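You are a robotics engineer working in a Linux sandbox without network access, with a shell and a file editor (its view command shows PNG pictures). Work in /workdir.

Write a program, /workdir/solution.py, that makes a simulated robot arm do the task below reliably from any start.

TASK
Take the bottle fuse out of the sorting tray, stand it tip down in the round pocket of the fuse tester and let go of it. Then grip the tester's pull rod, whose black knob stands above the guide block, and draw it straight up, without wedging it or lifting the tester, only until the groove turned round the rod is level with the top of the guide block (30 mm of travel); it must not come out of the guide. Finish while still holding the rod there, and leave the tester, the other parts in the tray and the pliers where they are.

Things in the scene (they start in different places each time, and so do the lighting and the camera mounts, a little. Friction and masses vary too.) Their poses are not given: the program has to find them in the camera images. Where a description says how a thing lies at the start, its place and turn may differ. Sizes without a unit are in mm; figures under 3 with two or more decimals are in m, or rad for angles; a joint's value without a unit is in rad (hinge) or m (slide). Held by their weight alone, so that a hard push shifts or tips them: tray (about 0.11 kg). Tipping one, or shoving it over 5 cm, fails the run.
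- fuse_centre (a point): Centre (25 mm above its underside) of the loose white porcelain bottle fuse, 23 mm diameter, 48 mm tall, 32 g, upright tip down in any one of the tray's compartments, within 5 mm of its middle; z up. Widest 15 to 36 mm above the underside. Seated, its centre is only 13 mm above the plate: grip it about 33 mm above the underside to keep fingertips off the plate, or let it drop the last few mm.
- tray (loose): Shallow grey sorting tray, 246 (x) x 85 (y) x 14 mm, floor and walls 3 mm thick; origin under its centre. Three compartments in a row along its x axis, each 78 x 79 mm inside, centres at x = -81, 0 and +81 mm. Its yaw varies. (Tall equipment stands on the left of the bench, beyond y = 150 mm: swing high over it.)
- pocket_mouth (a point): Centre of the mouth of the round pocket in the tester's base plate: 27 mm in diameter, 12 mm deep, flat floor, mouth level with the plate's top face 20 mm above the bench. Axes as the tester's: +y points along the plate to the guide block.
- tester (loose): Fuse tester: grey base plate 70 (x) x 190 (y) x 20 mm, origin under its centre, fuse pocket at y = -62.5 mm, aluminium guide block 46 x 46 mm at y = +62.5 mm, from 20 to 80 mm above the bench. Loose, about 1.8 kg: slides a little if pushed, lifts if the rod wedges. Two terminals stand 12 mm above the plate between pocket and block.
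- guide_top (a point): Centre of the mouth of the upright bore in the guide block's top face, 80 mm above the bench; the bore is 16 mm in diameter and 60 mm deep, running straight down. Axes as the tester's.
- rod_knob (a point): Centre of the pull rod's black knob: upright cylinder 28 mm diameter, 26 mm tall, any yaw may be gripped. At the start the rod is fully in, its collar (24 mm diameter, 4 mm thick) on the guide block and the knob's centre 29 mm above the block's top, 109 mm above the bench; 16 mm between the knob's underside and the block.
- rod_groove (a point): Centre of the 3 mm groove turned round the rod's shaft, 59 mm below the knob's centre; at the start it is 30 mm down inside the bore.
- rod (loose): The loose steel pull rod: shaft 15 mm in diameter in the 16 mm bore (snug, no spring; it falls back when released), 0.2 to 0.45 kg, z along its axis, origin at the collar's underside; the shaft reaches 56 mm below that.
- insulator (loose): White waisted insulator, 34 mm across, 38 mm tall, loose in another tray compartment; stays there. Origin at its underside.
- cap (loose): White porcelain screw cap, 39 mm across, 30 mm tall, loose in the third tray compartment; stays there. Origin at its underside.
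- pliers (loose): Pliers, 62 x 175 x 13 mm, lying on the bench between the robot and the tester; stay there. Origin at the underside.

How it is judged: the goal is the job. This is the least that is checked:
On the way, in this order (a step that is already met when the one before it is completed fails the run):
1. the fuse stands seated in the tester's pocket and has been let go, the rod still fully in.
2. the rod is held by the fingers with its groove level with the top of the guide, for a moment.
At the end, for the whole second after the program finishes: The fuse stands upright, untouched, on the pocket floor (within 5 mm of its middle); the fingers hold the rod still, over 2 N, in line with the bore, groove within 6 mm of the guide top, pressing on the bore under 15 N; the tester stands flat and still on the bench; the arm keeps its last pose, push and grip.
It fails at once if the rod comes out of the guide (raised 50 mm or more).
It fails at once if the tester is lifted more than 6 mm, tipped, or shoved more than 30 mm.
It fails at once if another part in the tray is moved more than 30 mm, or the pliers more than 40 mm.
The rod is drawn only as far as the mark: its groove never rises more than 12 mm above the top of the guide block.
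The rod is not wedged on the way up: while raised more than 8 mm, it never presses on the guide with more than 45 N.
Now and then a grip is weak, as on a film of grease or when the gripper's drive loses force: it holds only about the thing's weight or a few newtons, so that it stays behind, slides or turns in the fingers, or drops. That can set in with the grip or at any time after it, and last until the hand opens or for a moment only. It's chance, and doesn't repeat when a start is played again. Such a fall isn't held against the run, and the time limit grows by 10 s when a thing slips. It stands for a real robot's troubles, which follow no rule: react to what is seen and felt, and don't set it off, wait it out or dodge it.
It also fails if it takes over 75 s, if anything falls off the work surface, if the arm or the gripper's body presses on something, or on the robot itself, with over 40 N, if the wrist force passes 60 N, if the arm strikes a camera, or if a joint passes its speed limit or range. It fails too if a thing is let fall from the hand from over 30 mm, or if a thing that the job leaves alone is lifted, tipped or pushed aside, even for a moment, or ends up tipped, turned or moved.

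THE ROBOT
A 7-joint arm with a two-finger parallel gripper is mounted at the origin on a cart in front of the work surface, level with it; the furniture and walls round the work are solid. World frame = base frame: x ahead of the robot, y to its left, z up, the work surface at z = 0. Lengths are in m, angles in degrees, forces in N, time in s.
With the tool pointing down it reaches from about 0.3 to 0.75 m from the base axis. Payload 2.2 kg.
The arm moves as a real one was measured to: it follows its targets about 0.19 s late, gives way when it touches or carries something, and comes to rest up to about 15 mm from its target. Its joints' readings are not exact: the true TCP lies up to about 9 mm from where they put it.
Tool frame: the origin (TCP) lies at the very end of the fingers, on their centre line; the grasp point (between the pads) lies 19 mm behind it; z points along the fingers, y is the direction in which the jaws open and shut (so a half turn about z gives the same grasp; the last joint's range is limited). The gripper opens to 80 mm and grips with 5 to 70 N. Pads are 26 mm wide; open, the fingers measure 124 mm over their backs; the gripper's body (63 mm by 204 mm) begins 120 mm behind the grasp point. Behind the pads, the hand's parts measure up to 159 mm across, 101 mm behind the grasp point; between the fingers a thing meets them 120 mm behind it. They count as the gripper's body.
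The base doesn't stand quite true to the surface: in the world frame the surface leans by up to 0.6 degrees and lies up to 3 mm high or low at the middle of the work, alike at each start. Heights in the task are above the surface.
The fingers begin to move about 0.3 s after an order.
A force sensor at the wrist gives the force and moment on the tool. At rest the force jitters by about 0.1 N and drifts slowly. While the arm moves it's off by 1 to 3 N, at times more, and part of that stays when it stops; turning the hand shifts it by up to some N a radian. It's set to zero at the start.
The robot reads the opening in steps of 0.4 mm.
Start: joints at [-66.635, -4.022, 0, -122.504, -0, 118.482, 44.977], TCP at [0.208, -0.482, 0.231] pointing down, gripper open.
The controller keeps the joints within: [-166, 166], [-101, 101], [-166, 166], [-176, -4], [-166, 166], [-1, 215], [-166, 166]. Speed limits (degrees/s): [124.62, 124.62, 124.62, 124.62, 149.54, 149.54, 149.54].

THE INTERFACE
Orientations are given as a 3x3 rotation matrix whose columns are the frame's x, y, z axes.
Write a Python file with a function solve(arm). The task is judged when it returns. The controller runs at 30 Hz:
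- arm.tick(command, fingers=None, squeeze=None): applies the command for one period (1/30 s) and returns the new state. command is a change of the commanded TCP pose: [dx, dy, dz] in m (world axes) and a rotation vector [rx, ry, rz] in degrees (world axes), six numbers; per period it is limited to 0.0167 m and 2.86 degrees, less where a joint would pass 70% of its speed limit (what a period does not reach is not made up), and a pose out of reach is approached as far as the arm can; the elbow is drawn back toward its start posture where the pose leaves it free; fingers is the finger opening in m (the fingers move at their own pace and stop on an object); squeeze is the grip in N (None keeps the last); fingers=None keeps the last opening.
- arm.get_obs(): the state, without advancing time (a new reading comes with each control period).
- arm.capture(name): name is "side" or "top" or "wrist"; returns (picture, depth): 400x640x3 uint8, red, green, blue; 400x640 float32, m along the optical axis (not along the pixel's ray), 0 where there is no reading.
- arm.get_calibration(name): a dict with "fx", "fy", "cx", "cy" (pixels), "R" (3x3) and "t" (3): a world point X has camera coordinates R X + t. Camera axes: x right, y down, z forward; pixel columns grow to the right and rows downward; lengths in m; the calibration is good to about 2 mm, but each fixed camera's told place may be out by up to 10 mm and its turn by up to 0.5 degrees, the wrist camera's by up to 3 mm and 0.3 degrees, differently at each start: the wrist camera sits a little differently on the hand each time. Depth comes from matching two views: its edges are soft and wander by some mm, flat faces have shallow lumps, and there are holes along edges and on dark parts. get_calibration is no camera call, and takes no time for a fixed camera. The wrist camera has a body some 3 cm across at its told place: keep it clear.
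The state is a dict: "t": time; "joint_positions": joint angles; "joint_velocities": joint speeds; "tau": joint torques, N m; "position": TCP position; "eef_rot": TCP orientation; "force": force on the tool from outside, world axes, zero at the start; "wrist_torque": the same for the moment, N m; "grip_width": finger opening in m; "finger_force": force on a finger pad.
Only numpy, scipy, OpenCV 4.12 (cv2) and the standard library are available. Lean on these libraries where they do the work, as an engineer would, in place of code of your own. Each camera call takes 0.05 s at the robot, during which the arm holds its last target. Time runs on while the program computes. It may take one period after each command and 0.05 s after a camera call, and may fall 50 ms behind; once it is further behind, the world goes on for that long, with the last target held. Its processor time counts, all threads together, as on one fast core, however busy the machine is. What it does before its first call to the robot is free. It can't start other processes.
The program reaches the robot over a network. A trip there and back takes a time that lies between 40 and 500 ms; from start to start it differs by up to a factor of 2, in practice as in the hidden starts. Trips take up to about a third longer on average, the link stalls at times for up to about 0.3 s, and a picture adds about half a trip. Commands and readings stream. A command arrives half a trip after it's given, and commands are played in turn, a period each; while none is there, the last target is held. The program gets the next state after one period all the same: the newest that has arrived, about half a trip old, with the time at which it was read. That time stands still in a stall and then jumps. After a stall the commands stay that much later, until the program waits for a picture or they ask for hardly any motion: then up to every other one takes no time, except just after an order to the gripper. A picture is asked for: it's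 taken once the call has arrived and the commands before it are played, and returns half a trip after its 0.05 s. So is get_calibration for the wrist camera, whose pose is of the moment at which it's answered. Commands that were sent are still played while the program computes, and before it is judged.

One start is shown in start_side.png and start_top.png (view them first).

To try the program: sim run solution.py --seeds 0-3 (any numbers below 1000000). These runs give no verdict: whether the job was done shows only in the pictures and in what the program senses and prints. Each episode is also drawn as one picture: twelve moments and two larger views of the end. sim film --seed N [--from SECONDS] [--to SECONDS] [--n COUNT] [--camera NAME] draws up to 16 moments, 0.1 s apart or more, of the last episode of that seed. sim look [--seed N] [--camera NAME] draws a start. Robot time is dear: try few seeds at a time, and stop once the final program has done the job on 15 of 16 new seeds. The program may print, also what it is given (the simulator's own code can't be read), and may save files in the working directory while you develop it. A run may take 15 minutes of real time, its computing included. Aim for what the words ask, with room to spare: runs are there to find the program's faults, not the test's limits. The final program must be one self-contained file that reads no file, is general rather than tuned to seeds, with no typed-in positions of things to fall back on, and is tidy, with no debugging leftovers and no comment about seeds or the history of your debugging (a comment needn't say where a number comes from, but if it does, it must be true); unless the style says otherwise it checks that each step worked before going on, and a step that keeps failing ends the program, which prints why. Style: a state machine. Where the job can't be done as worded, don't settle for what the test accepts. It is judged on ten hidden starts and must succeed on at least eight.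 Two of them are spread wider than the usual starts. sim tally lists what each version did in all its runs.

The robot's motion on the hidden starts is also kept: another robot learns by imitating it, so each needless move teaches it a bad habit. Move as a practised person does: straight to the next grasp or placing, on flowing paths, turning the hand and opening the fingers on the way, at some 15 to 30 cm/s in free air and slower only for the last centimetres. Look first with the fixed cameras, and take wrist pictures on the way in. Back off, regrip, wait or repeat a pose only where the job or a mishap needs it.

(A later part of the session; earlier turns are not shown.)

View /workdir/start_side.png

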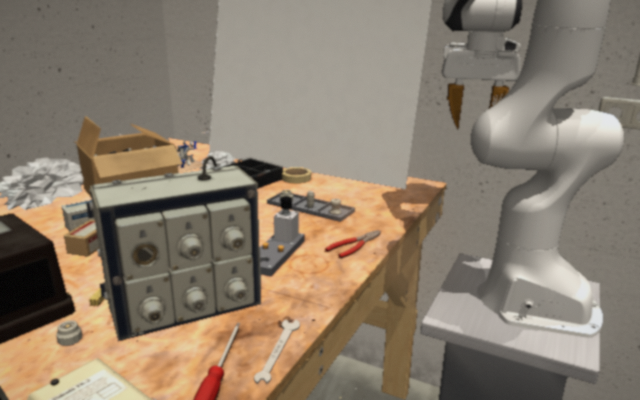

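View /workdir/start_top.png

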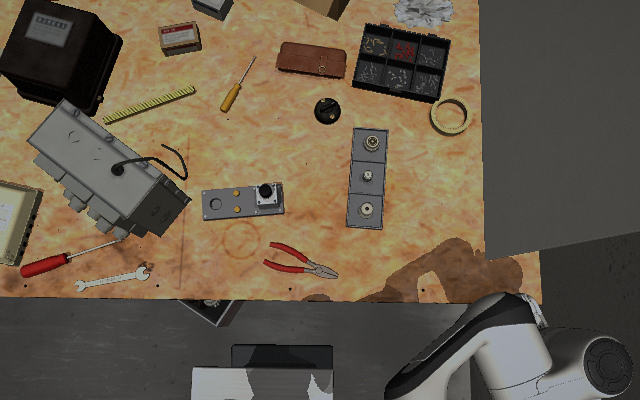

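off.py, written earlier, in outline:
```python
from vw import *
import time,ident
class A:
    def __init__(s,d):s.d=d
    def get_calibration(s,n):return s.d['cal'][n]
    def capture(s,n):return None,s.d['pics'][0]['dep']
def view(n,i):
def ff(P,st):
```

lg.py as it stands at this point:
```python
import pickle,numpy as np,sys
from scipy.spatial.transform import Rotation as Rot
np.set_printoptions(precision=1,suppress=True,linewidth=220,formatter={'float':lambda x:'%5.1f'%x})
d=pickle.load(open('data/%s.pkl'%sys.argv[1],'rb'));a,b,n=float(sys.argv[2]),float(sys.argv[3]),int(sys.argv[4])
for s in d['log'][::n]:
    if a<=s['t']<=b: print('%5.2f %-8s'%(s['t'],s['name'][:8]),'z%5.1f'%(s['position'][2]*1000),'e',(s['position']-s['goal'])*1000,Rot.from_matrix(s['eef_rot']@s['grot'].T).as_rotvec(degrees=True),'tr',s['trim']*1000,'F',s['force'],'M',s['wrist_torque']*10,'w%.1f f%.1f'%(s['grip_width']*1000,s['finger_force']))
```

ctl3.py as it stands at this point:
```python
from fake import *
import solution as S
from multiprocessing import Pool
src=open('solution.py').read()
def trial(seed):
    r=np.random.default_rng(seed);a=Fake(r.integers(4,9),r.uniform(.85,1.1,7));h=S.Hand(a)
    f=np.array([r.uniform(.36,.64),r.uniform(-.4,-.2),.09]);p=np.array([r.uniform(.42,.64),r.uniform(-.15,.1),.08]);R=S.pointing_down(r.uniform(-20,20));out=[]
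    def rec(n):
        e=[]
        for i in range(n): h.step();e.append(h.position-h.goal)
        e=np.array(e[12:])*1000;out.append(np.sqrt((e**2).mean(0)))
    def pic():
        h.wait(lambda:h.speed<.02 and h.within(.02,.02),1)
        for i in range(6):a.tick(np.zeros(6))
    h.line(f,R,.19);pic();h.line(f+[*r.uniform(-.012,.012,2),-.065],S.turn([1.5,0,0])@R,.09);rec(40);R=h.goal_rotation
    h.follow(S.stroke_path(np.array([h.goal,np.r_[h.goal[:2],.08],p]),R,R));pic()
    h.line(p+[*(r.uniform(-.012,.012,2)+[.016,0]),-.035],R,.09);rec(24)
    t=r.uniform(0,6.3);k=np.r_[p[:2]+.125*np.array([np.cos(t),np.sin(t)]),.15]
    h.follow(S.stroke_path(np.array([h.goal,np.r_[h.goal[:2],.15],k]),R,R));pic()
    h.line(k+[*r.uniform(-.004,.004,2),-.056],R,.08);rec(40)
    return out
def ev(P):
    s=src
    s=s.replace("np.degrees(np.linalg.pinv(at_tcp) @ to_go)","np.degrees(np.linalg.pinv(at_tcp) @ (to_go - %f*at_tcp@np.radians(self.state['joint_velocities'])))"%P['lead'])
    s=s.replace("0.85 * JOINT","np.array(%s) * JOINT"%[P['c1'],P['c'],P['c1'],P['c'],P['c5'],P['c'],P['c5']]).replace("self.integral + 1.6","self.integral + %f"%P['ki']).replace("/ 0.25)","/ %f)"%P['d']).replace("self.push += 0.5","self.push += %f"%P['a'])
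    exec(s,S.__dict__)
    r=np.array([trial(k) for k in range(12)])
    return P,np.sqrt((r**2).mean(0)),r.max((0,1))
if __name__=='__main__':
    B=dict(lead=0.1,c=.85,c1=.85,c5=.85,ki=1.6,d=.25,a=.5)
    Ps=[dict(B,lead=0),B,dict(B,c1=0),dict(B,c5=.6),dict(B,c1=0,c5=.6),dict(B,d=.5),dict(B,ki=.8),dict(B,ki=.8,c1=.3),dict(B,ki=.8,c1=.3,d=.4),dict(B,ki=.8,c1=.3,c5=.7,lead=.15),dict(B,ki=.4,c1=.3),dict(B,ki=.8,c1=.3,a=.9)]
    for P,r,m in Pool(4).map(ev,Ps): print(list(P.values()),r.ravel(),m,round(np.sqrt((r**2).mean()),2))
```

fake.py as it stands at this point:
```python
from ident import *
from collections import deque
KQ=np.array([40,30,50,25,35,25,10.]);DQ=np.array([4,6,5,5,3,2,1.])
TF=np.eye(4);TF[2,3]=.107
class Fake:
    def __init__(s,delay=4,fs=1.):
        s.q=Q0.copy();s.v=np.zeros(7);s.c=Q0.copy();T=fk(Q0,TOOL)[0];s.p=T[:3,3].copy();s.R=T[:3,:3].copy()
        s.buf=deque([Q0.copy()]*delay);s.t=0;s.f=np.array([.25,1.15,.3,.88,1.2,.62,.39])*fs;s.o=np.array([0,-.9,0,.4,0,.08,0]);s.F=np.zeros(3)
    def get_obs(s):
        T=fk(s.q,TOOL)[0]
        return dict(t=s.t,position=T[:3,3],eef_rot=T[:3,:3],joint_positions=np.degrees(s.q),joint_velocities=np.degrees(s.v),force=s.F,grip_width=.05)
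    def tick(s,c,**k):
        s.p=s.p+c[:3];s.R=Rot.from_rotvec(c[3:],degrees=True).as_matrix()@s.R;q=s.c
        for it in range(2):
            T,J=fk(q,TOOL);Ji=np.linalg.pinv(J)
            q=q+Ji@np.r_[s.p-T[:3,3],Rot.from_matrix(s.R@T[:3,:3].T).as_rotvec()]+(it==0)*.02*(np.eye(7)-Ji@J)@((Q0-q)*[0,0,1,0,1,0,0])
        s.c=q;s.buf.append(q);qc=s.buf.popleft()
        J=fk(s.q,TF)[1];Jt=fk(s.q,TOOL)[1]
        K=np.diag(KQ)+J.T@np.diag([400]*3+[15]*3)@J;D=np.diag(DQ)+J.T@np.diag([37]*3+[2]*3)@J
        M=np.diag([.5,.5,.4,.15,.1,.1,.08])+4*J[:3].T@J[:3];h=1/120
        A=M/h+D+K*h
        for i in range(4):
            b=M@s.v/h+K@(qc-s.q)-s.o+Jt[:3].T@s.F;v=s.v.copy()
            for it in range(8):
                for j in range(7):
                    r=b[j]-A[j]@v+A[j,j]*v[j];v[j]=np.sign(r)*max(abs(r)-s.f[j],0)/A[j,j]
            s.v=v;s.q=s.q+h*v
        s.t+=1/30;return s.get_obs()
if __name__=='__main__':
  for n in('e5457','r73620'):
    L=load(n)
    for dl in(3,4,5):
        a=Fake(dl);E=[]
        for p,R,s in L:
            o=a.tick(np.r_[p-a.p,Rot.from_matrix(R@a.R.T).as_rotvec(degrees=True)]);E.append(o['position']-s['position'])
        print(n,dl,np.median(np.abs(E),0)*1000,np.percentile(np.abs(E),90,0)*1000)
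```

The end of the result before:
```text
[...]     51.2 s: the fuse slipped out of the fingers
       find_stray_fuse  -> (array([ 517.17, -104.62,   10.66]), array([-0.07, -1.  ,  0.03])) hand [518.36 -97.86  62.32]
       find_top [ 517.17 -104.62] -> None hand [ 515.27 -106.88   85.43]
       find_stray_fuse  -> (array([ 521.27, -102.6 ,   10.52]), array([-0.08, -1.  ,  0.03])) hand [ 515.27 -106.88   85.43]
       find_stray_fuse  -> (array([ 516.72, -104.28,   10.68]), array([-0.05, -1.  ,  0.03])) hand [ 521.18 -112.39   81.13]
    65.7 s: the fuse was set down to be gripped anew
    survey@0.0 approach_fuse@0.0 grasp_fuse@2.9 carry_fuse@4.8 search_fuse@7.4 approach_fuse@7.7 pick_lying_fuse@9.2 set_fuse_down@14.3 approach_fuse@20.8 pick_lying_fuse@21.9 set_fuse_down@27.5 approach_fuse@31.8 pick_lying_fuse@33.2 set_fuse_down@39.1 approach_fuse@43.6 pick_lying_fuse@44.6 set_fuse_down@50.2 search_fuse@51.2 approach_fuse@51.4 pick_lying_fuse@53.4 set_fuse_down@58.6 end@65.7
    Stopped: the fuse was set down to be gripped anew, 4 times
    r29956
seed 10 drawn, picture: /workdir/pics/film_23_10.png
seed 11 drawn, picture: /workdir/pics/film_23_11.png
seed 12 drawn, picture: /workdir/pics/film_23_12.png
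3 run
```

```bash
cd /workdir; cat > dbg.py <<'E'
from off import *
import off;off.V=0
from fake import Fake
for n in('r83576','r98092','r29956'):
    d=pickle.load(open(f'data/{n}.pkl','rb'));m,top=survey(n)
    for i,p in enumerate(d['pics']):
        if p['name']=='pick_lying_fuse': print(n,i,'t',round(p['obs']['t'],1),'z axis',p['rotation'][:,2],p['obs']['joint_positions'])
    for i in [i for i,p in enumerate(d['pics']) if p['name']=='approach_fuse'][1:4]:
        v,_,p=view(n,i);pose=v.find_stray_fuse(m);J=S.Job.__new__(S.Job);J.map=m;J.bench_z=v.bench_z
        J.hand=S.Hand(Fake());J.hand.state=p['obs'];J.hand.goal=p['obs']['position'];J.hand.goal_rotation=p['obs']['eef_rot']
        y=S.heading(-pose.axis);g,R=J.lying_grasp(pose,y,45);st=J.spot(g[:2],g[2])+.055*S.UP-.02*R[:,2];path=J.route(st,R)
        print('  ',i,round(y),v.crowding(pose,g,R,.023),m.clearance([st-.05*S.UP],[R],.06),S.reachable(J.hand.joints,path),m.clearance(path[0][::8],path[1][::8],.06))
E
python3 dbg.py; sim film --seed 11 --from 25 --to 34 --n 12
```

View /workdir/pics/film_23_11.png

```text
r83576 6 t 14.1 z axis [-0.  0. -1.] [ -17.05   -5.82    5.9  -150.01   -0.68  144.54   67.6 ]
r83576 9 t 25.3 z axis [-0.01  0.   -1.  ] [  -6.35    3.73   -0.65 -137.9    -1.71  141.8   127.05]
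r83576 12 t 34.9 z axis [-0.  0. -1.] [  -7.21    3.21   -0.17 -138.01   -1.69  141.71  129.38]
r83576 15 t 43.6 z axis [-0.  0. -1.] [  -7.16    3.04   -0.11 -137.71   -1.6   141.32  128.67]
   5 57 1219 0.1031766406626805 False 0.12296112199784458
   8 91 59 0.0 False 0.03436911129527497
   11 89 104 0.0 False 0.0257721461994444
r98092 5 t 11.3 z axis [-0.01  0.   -1.  ] [ -11.6    27.71    4.29 -101.44   -4.65  129.2    30.14]
r98092 8 t 25.8 z axis [-0.    0.01 -1.  ] [  -9.82    1.14   -0.84 -140.83   -1.84  142.25   37.39]
r98092 11 t 36.5 z axis [-0.01 -0.   -1.  ] [ -10.33    1.44   -0.21 -140.76   -2.46  142.68  -51.58]
r98092 14 t 47.0 z axis [-0. -0. -1.] [ -10.42    1.02   -0.14 -141.43   -2.05  142.94 -142.48]
   4 -169 23 0.16172979302347137 False 0.09170455831138898
   7 90 743 0.0 False 0.016130603348362332
   10 89 516 0.0 False 0.01665178409117264
r29956 4 t 10.9 z axis [ 0.01 -0.   -1.  ] [ -18.16    4.7     2.97 -135.54   -2.38  140.88   -6.8 ]
r29956 7 t 24.2 z axis [ 0. -0. -1.] [ -13.12    8.26    2.59 -130.85   -2.59  139.73   39.1 ]
r29956 10 t 35.5 z axis [-0.    0.01 -1.  ] [ -14.54    8.64    4.08 -130.26   -2.66  139.25  -51.75]
r29956 13 t 46.7 z axis [ 0.03  0.71 -0.71] [ -35.08   26.24    4.94 -110.06   37.09  107.93  -95.45]
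r29956 16 t 55.3 z axis [ 0.07  0.7  -0.71] [ -38.21   24.21    7.8  -113.71   37.92  111.43  -94.24]
   3 -140 61 0.027077044910493883 False 0.0519392118067743
   6 89 9 0.2011044691312439 False 0.12244786921562438
   9 90 41 0.20095849501180144 False 0.09476828795281383
picture: /workdir/pics/part_1_11.png
```

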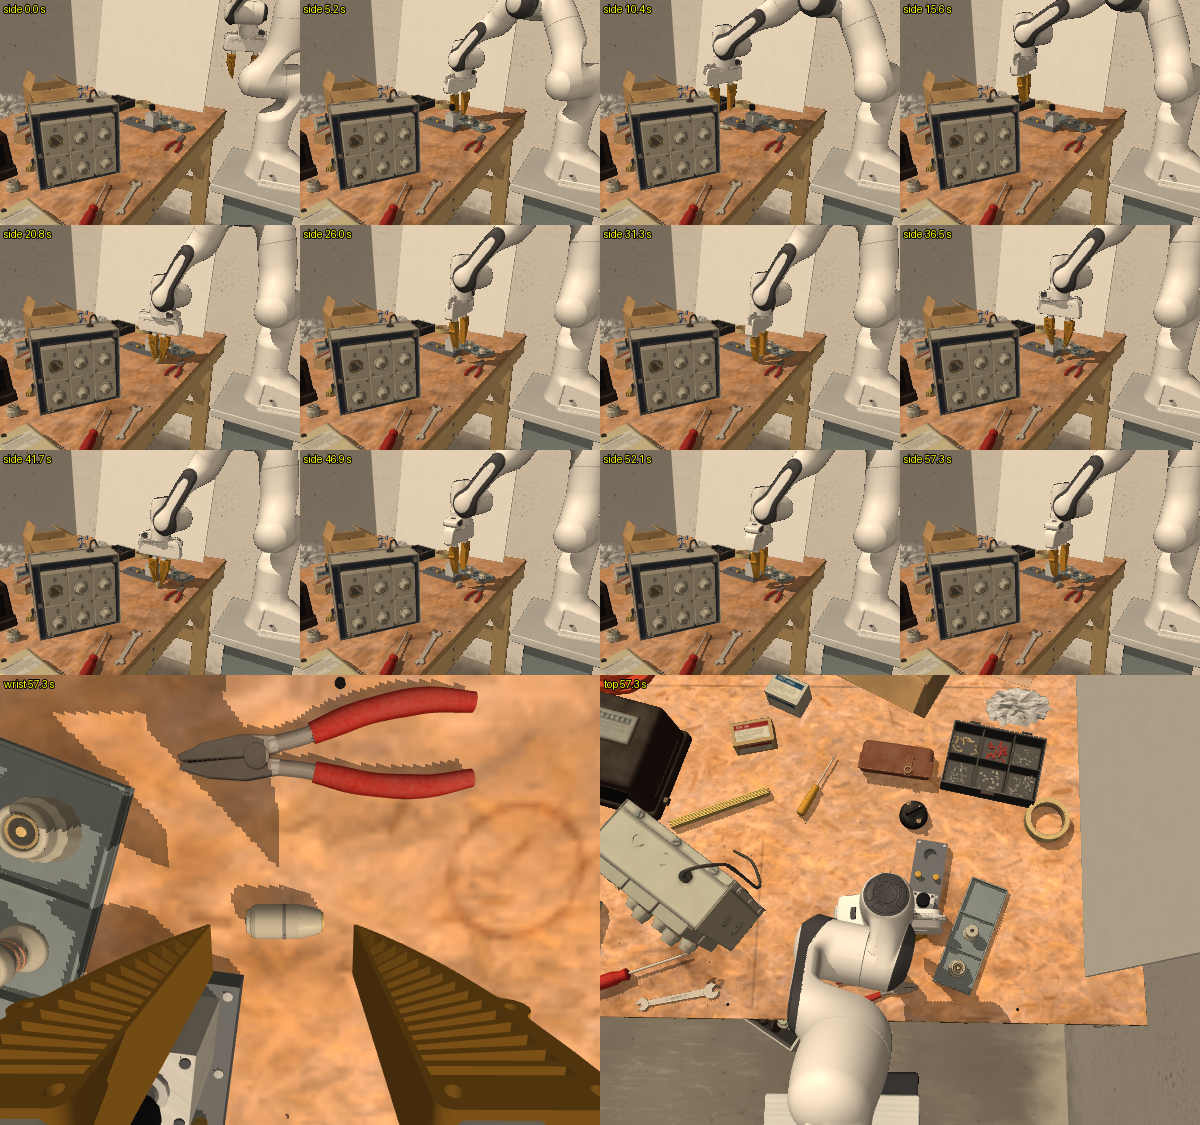

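```bash
cd /workdir; python3 lg.py r29956 47 51.5 4; python3 lg.py r29956 57 66 6; sim film --seed 12 --from 56 --to 66 --n 12 --camera wrist
```

```bash
cd /workdir; sed -i 's/np.array(\[.25,1.15,.3,.88,1.2,.62,.39\])\*fs/np.array([.6,1.15,.7,.88,1.2,.62,.39])*fs/' fake.py
python3 - <<'E'
s=open('ctl3.py').read()
s=s.replace("h.line(f,R,.19)","h.follow(S.stroke_path(np.array([h.goal,f]),h.goal_rotation,R))").replace("h.line(","h.glide(").replace("R,.09)","R,.07)").replace("R,.08)","R,.065)")
s=s[:s.index("def ev(")]+'''
def ev(P):
    exec(src.replace("[0.1, 1.15, 0.1,","[%f, 1.15, %f,"%(P[0],P[0])).replace("integral + 0.9","integral + %f"%P[1]),S.__dict__)
    r=np.array([trial(k) for k in range(12)])
    return P,np.sqrt((r**2).mean(0)),r.max((0,1))
if __name__=='__main__':
    for P,r,m in Pool(4).map(ev,[(.1,.9),(.3,.9),(.5,.9),(.3,1.3)]): print(P,r.ravel(),m,round(np.sqrt((r**2).mean()),2))
'''
open('ctl3.py','w').write(s)
E
OMP_NUM_THREADS=1 python3 ctl3.py
```

```text
47.09 pick_lyi z 88.0 e [  4.4  -4.6   7.7] [  0.1  -0.9   0.3] tr [  2.2  -1.5   0.5] F [  2.0   0.5   0.0] M [-15.0   1.5   0.4] w60.0 f0.0
47.23 pick_lyi z 88.0 e [  5.3  -7.6  14.3] [  0.0  -1.1   0.3] tr [  5.2  -0.6  -0.9] F [  1.9   0.5   0.1] M [-15.2   1.5   0.2] w60.0 f0.0
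47.37 pick_lyi z 86.7 e [  5.9  -9.2  20.8] [ -0.1  -1.2   0.2] tr [  6.1   0.0  -0.7] F [  2.3   0.5   0.4] M [-15.2   1.5   0.1] w55.3 f0.0
47.50 pick_lyi z 83.1 e [  5.8  -7.9  25.8] [ -0.2  -1.2   0.2] tr [  6.1   0.1  -0.7] F [  2.5   0.2   0.1] M [-14.8   1.5   0.3] w42.7 f0.0
47.62 pick_lyi z 77.4 e [  5.3  -5.0  28.9] [ -0.2  -1.0   0.2] tr [  4.9  -0.7  -1.3] F [  1.3   0.2   0.7] M [-15.0   1.5   0.4] w39.5 f0.0
47.74 pick_lyi z 69.7 e [  4.6  -1.9  29.8] [ -0.1  -0.7   0.1] tr [  3.2  -1.8  -2.0] F [  2.3   0.7   0.1] M [-14.9   1.5   0.1] w39.1 f0.0
47.90 pick_lyi z 59.2 e [  3.9   0.5  27.1] [  0.0  -0.4  -0.1] tr [  3.8  -3.5  -2.3] F [  0.8   0.5   0.2] M [-15.0   1.5   0.3] w39.1 f0.0
48.03 pick_lyi z 50.3 e [  3.3   0.8  25.0] [  0.0  -0.3  -0.2] tr [  4.9  -4.6  -2.3] F [  2.4   1.5   0.3] M [-15.1   1.5   0.2] w39.1 f0.0
48.16 pick_lyi z 42.1 e [  2.6   0.5  21.8] [ -0.0  -0.3  -0.2] tr [  5.8  -5.3  -2.2] F [  2.8   0.3   0.6] M [-15.2   1.4   0.3] w39.1 f0.0
48.29 pick_lyi z 34.0 e [  1.8   0.6  16.5] [ -0.0  -0.2  -0.3] tr [  5.3  -5.8  -2.5] F [  1.9   0.7   0.5] M [-15.4   1.5   0.2] w39.1 f0.0
48.43 pick_lyi z 26.8 e [  1.2   1.0   9.8] [  0.0  -0.2  -0.3] tr [  3.6  -6.6  -3.0] F [  2.4   0.5   0.7] M [-15.3   1.5   0.4] w39.1 f0.0
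48.57 pick_lyi z 22.0 e [  1.6   1.2   4.9] [  0.1  -0.2  -0.3] tr [  1.5  -5.3  -1.1] F [  2.1   0.4   0.5] M [-15.4   1.5   0.3] w39.1 f0.0
48.71 pick_lyi z 18.6 e [  1.3   0.7   1.6] [  0.0  -0.1  -0.2] tr [ -0.8  -3.1   2.1] F [  2.3   0.6   0.2] M [-15.6   1.5   0.3] w39.1 f0.0
48.83 pick_lyi z 17.5 e [  0.6   0.1   0.5] [ -0.1  -0.1   0.1] tr [  1.8  -0.5   4.1] F [  2.0   0.3   0.3] M [-15.3   1.4   0.4] w39.1 f0.0
48.97 pick_lyi z 17.5 e [  0.3  -0.1   0.5] [ -0.1  -0.1   0.3] tr [  3.2  -0.4   3.3] F [  1.9   0.5   0.2] M [-15.5   1.5   0.5] w39.1 f0.0
49.10 pick_lyi z 18.4 e [  0.9   0.4   1.4] [  0.1  -0.2   0.2] tr [  0.8  -2.8   0.6] F [  2.1   0.9   0.1] M [-15.1   1.2   0.2] w39.1 f0.0
49.23 pick_lyi z 19.4 e [  1.6   0.6   2.4] [  0.3  -0.4   0.1] tr [ -1.7  -4.8  -1.7] F [  2.4   0.2   0.0] M [-15.1   1.4   0.3] w39.1 f0.0
49.38 pick_lyi z 20.0 e [  1.8   0.3   2.9] [  0.3  -0.5   0.1] tr [ -2.2  -5.0  -2.4] F [  2.2   0.5   0.3] M [-15.2   1.4   0.3] w30.5 f0.0
49.42 pick_lyi z 19.9 e [  1.8   0.2   2.9] [  0.3  -0.5   0.0] tr [ -2.4  -5.0  -2.7] F [  2.1   0.5   0.4] M [-15.3   1.5   0.4] w25.8 f0.0
49.63 pick_lyi z 19.7 e [  1.5  -0.0   2.7] [  0.3  -0.3   0.0] tr [ -2.0  -4.7  -2.6] F [  2.6   0.1   3.4] M [ -9.5  -0.1  -0.9] w18.3 f20.0
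49.77 pick_lyi z 19.6 e [  1.4   0.1   0.2] [  0.2  -0.3   0.0] tr [ -3.1  -3.7  -0.3] F [  2.5   0.0   4.1] M [ -8.6  -0.1  -1.0] w18.3 f20.0
49.90 pick_lyi z 19.7 e [  1.4   0.1 -14.9] [  0.2  -0.2   0.0] tr [ -7.6  -1.7   4.2] F [  2.7   0.1   3.5] M [ -9.2  -0.2  -1.1] w18.3 f20.0
50.04 pick_lyi z 19.8 e [  1.5   0.1 -34.2] [  0.2  -0.3   0.1] tr [ -8.5  -1.9   4.4] F [  2.0   0.6   0.8] M [-13.3   1.4   0.4] w18.3 f20.0
50.16 pick_lyi z 20.1 e [  1.4   0.1 -46.2] [  0.1  -0.2   0.1] tr [ -8.6  -2.0   4.4] F [  1.5   0.4  -0.6] M [-16.2   1.5   0.4] w18.3 f20.0
50.39 set_fuse z 39.1 e [  1.7  -0.1 -27.9] [  0.3  -0.1   0.4] tr [ -5.3   0.3   6.0] F [  2.7   1.3  -0.3] M [-15.5   1.2   0.4] w4.3 f0.0
50.54 set_fuse z 60.0 e [  3.6  -1.6  -7.0] [  0.1  -0.3   0.3] tr [ -0.2  -0.2   3.7] F [  2.8   0.6   1.7] M [-14.2   1.2   0.4] w0.4 f0.0
50.67 set_fuse z 69.1 e [  5.0  -2.5   2.0] [ -0.2  -0.4   0.0] tr [ -0.2  -2.1  -1.9] F [  2.5   0.4   1.0] M [-14.2   1.1   0.1] w0.4 f0.0
50.81 set_fuse z 69.5 e [  3.4  -1.4   2.5] [ -0.1  -0.3   0.0] tr [ -2.2  -2.1  -1.3] F [  2.2   0.1   0.3] M [-15.0   1.2   0.1] w0.7 f0.0
50.94 set_fuse z 67.9 e [  1.3  -0.4   0.9] [  0.0  -0.1  -0.0] tr [ -2.6  -1.9   0.2] F [  2.4   0.5   0.5] M [-15.3   1.3   0.5] w11.1 f0.0
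51.07 set_fuse z 67.3 e [  0.4   0.2   0.3] [  0.1   0.0  -0.0] tr [ -1.9  -2.2   0.2] F [  2.1   0.1   0.1] M [-15.0   1.5   0.4] w23.7 f0.0
51.22 set_fuse z 67.2 e [  0.3   0.2   0.2] [  0.1   0.0  -0.0] tr [ -2.1  -2.1   0.2] F [  2.0   0.4   0.2] M [-15.2   1.3   0.3] w38.8 f0.0
57.09 pick_lyi z 22.0 e [ -1.4   0.5   5.2] [ -0.3  -0.0   0.1] tr [  6.4  -1.9   1.0] F [  1.9   1.5   0.5] M [-15.2   2.3   0.3] w39.1 f0.0
57.31 pick_lyi z 17.6 e [ -0.9   0.7   0.9] [ -0.1   0.0   0.1] tr [  4.1  -2.0   2.1] F [  1.9   0.4   0.0] M [-15.2   2.3   0.3] w39.1 f0.0
57.49 pick_lyi z 17.6 e [ -0.1   0.5   0.9] [ -0.0  -0.1   0.0] tr [  2.7  -2.4   1.2] F [  2.1   0.2   0.3] M [-15.0   2.2   0.2] w39.1 f0.0
57.70 pick_lyi z 18.0 e [  0.2   0.6   1.3] [  0.0  -0.1  -0.0] tr [  2.2  -3.2   0.1] F [  2.0   0.3   0.2] M [-15.0   2.2   0.2] w38.8 f0.0
57.89 pick_lyi z 18.3 e [  0.4   0.6   1.5] [  0.1  -0.1  -0.0] tr [  1.7  -3.7  -0.6] F [  1.9   0.3   0.3] M [-15.0   1.9  -0.1] w23.3 f0.1
58.09 pick_lyi z 18.4 e [  0.4   0.6   1.0] [  0.1  -0.2  -0.1] tr [  0.9  -4.0  -0.7] F [  2.1   0.2  -0.2] M [-15.7   2.2   0.3] w16.5 f20.0
58.30 pick_lyi z 18.4 e [  0.4   0.7 -20.9] [  0.2  -0.2  -0.1] tr [ -7.0  -1.1   5.3] F [  2.0   0.5  -0.3] M [-15.7   2.2   0.3] w16.5 f20.0
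58.51 pick_lyi z 22.2 e [  0.6   0.7 -42.1] [  0.2  -0.2   0.1] tr [ -7.4  -1.1   5.5] F [  1.5   0.6  -0.9] M [-16.8   2.3   0.3] w16.5 f20.0
58.83 set_fuse z 61.9 e [  4.1  -1.3  -4.9] [  0.3  -0.9   0.6] tr [ -3.9  -2.5   2.4] F [  1.8   0.5  -0.1] M [-14.8   1.9   0.1] w16.5 f20.0
59.02 set_fuse z 69.8 e [  4.2  -1.9   2.8] [  0.8  -3.3   2.8] tr [ -4.4  -3.6   0.6] F [  2.1   0.2   0.4] M [-15.2   2.1   0.2] w16.5 f20.0
59.23 set_fuse z 66.6 e [  1.6  -1.6  -0.8] [  2.1  -5.7   5.4] tr [ -5.2  -3.5   0.4] F [  2.4   0.7   0.3] M [-15.6   2.4   0.3] w16.5 f20.0
59.42 set_fuse z 64.8 e [  1.0  -2.0  -3.0] [  3.2  -8.2   8.2] tr [ -5.4  -3.2   0.7] F [  1.5  -0.4  -0.2] M [-15.6   2.5   0.3] w16.5 f20.0
59.62 set_fuse z 65.3 e [  1.8  -0.1  -3.0] [  4.0 -10.6  10.9] tr [ -5.7  -3.0   1.2] F [  1.7   0.3  -0.6] M [-14.5   2.1   0.2] w16.5 f20.0
59.82 set_fuse z 66.4 e [  1.5   1.2  -2.6] [  4.5 -12.4  13.0] tr [ -6.1  -3.2   1.8] F [  3.1   0.7  -1.1] M [-14.0   1.9   0.2] w16.5 f20.0
60.01 set_fuse z 67.6 e [  0.3   1.7  -2.1] [  4.9 -13.9  14.9] tr [ -4.2  -4.2   2.7] F [  0.9  -1.1  -0.6] M [-13.0   1.2  -0.0] w16.5 f20.0
60.23 set_fuse z 68.1 e [ -3.7   2.9  -2.3] [  4.8 -14.1  15.1] tr [ -1.8  -3.6   2.3] F [  1.7   0.2  -0.0] M [-11.8   1.1   0.3] w16.5 f20.0
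60.42 set_fuse z 70.1 e [ -3.6   2.4  -1.0] [  4.6 -15.3  15.9] tr [ -1.1  -4.0   1.7] F [  1.0   0.6  -1.0] M [-11.3  -0.2  -0.1] w16.5 f20.0
60.62 set_fuse z 75.2 e [ -4.3   3.7   3.4] [  5.0 -15.1  15.5] tr [ -0.6  -4.7   1.4] F [  2.1  -1.1  -0.9] M [-10.3  -1.5  -0.2] w16.5 f20.0
60.83 set_fuse z 75.9 e [ -4.9   3.6   3.4] [  5.0 -14.6  14.9] tr [ -0.1  -5.6   1.0] F [  0.3  -0.1  -1.9] M [ -9.9  -3.1  -0.1] w16.5 f20.0
61.02 set_fuse z 75.8 e [ -5.1   3.2   2.6] [  4.8 -13.7  13.9] tr [  0.4  -6.4   0.5] F [  0.9  -0.0  -1.0] M [ -9.8  -4.6  -0.2] w16.5 f20.0
61.23 set_fuse z 75.8 e [ -4.8   2.4   2.0] [  4.3 -12.3  12.4] tr [  0.9  -7.0   0.1] F [ -0.3   0.4  -0.5] M [ -9.7  -6.0  -0.1] w16.5 f20.0
61.42 set_fuse z 75.5 e [ -4.2   1.5   1.3] [  3.7 -10.6  10.6] tr [  2.9  -5.1   0.2] F [ -0.8   0.0  -0.8] M [-10.1  -7.0   0.0] w16.5 f20.0
61.62 set_fuse z 74.9 e [ -3.3   0.4   0.4] [  2.8  -8.3   8.3] tr [  6.8  -0.1   1.1] F [ -0.6  -0.3   0.1] M [-10.4  -8.1   0.0] w16.5 f20.0
61.83 set_fuse z 73.7 e [ -1.6   0.4  -1.1] [  1.7  -5.6   5.8] tr [  7.2   0.0   1.0] F [ -0.2   0.3   0.2] M [-10.4  -9.1  -0.0] w16.5 f20.0
62.02 set_fuse z 72.4 e [ -0.2   0.1  -2.4] [  0.3  -2.5   2.8] tr [  7.2  -0.1   1.3] F [  0.4  -0.3  -0.2] M [-10.5  -9.5  -0.0] w16.5 f20.0
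62.46 set_fuse z 71.4 e [  2.3  -2.1   8.0] [  0.5  -0.3   0.0] tr [  0.8  -4.8  -1.4] F [  0.2  -0.2  -0.1] M [-11.3 -10.3  -0.2] w16.5 f20.0
62.65 set_fuse z 70.9 e [  2.3  -1.6  27.5] [  0.7  -0.4   0.1] tr [  1.1  -6.9  -5.4] F [ -0.5  -0.0   0.8] M [ -9.9  -9.3  -0.2] w16.5 f20.0
62.86 set_fuse z 55.7 e [  1.5  -4.1  20.1] [ -0.4  -0.2   0.2] tr [  5.3  -0.3  -3.6] F [  0.6   1.4   0.8] M [-10.5  -9.8   0.1] w16.5 f20.0
63.06 set_fuse z 38.2 e [  0.5  -1.7   2.6] [ -0.3   0.1   0.3] tr [  2.9   1.4   1.9] F [ -0.7  -0.2  -0.3] M [-10.7 -10.1   0.0] w16.5 f20.0
63.26 set_fuse z 32.1 e [  1.7   1.4  -2.7] [  0.3  -0.0   0.1] tr [ -3.3  -4.4   2.9] F [ -0.5  -0.1  -0.4] M [-10.9 -10.1  -0.3] w16.5 f20.0
63.47 set_fuse z 33.0 e [  2.2   1.3   0.6] [  0.6  -0.2  -0.1] tr [ -1.6  -6.1   0.7] F [ -0.1   0.1   0.5] M [-10.5  -9.7  -0.4] w16.5 f20.0
63.66 set_fuse z 31.9 e [  0.0  -2.0   3.0] [ -0.1   0.2   0.2] tr [  3.1   0.2   0.6] F [ -0.5   0.4   0.2] M [-10.7  -9.7   0.3] w16.5 f20.0
63.85 set_fuse z 31.2 e [ -0.0  -2.8   5.7] [ -0.5   0.3   0.2] tr [  4.7   0.8  -2.4] F [  0.3  -0.2   0.7] M [-10.5  -9.9  -0.0] w16.5 f20.0
64.06 set_fuse z 30.4 e [  2.2   0.2   7.6] [ -0.0  -0.2   0.1] tr [  1.9  -4.7  -4.1] F [ -0.2  -0.0   0.2] M [-10.4  -9.7  -0.1] w16.5 f20.0
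64.25 set_fuse z 26.6 e [  2.5   0.9   5.0] [  0.4  -0.3  -0.2] tr [ -0.4  -6.2  -3.7] F [ -0.6  -0.4   0.2] M [-10.6  -9.7  -0.1] w16.5 f20.0
64.46 set_fuse z 24.7 e [ -0.2  -0.0  -0.1] [  0.4  -0.3  -0.1] tr [  0.6  -6.1   0.9] F [  0.7  -0.1   6.3] M [ -0.5  -3.5  -1.8] w16.5 f20.0
64.65 set_fuse z 24.9 e [ -0.3   0.1   0.1] [  0.2  -0.2   0.1] tr [  3.0  -3.4   1.3] F [  0.1   0.3   4.0] M [ -3.6  -5.7  -1.4] w16.5 f20.0
64.86 set_fuse z 25.3 e [  0.3  -0.5   0.5] [ -0.4   0.0   0.0] tr [  3.2  -0.0   1.4] F [ -0.5  -0.2   0.6] M [-10.0  -9.1   0.2] w17.2 f13.2
65.06 set_fuse z 25.5 e [  0.7   0.8   0.6] [ -0.2   0.0  -0.1] tr [  1.6  -3.1   0.6] F [ -0.5  -0.2   0.4] M [-10.1  -9.2  -0.1] w34.8 f0.0
65.26 set_fuse z 25.9 e [  1.2   2.0  -4.2] [  0.2  -0.1  -0.2] tr [ -3.6  -6.3   3.0] F [ -0.2  -0.1   0.2] M [-10.1  -9.2   0.0] w46.3 f0.0
65.44 set_fuse z 25.5 e [  0.2   0.2 -33.6] [  0.1  -0.1  -0.1] tr [ -3.7   0.4   6.1] F [ -0.2  -0.3  -0.4] M [-10.0  -9.2  -0.1] w46.7 f0.0
65.67 set_fuse z 28.1 e [ -2.3  -1.8 -55.5] [ -0.3   0.3   0.3] tr [ -2.6   2.8   6.8] F [ -0.3  -0.5  -1.0] M [-10.6  -9.9  -0.1] w46.7 f0.0
65.86 after    z 51.8 e [ -2.5   0.1 -33.0] [ -0.2   0.6   0.1] tr [ -2.5   2.9   6.8] F [ -0.1  -1.2   0.1] M [-10.1  -9.6  -0.1] w46.7 f0.0
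picture: /workdir/pics/part_2_12.png
```

```text
(0.1, 0.9) [  1.08   0.71   1.09   0.82   0.52   0.99   0.51   0.78   0.36] [  1.50   1.73   1.57] 0.8
(0.3, 0.9) [  1.07   0.76   1.10   0.81   0.46   0.99   0.50   0.75   0.36] [  1.44   1.79   1.59] 0.8
(0.5, 0.9) [  1.04   0.82   1.10   0.82   0.52   0.99   0.49   0.74   0.37] [  1.38   1.67   1.61] 0.8
(0.3, 1.3) [  0.91   0.77   1.05   0.89   0.55   1.06   0.53   0.62   0.46] [  1.54   1.46   1.48] 0.79
```

View /workdir/pics/part_2_12.png

```bash
cd /workdir; sim film --seed 12 --from 48.8 --to 50.8 --n 12 --camera wrist
```

View /workdir/pics/part_3_12.png

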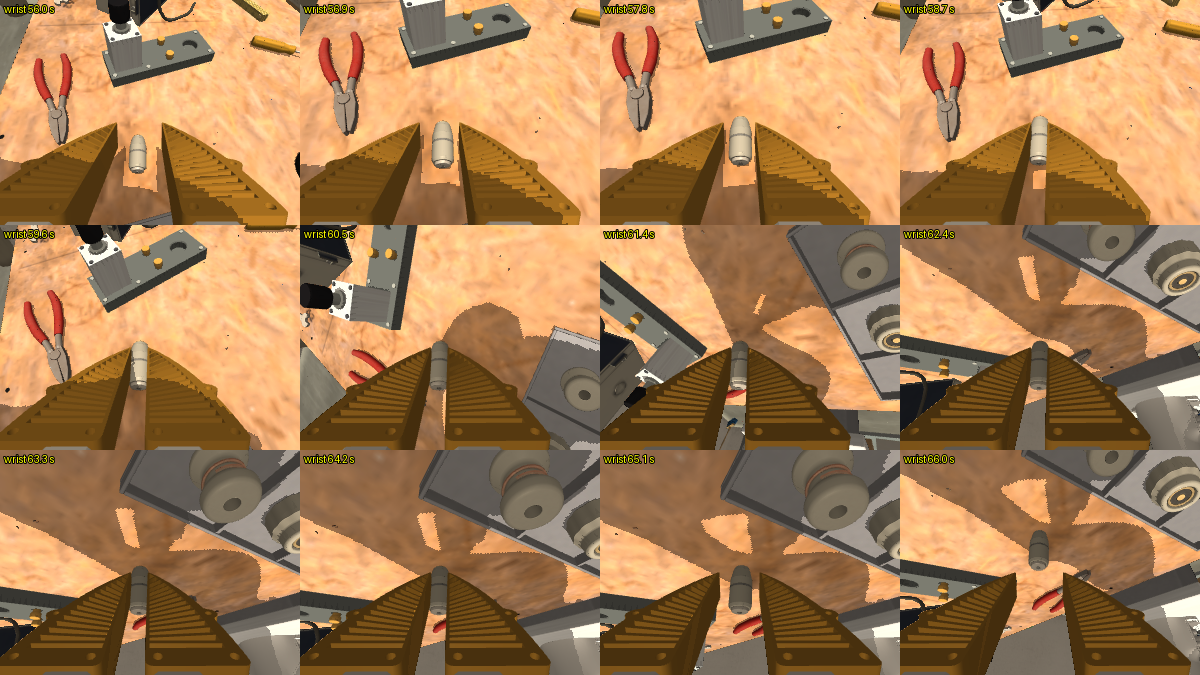

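```text
picture: /workdir/pics/part_3_12.png
```

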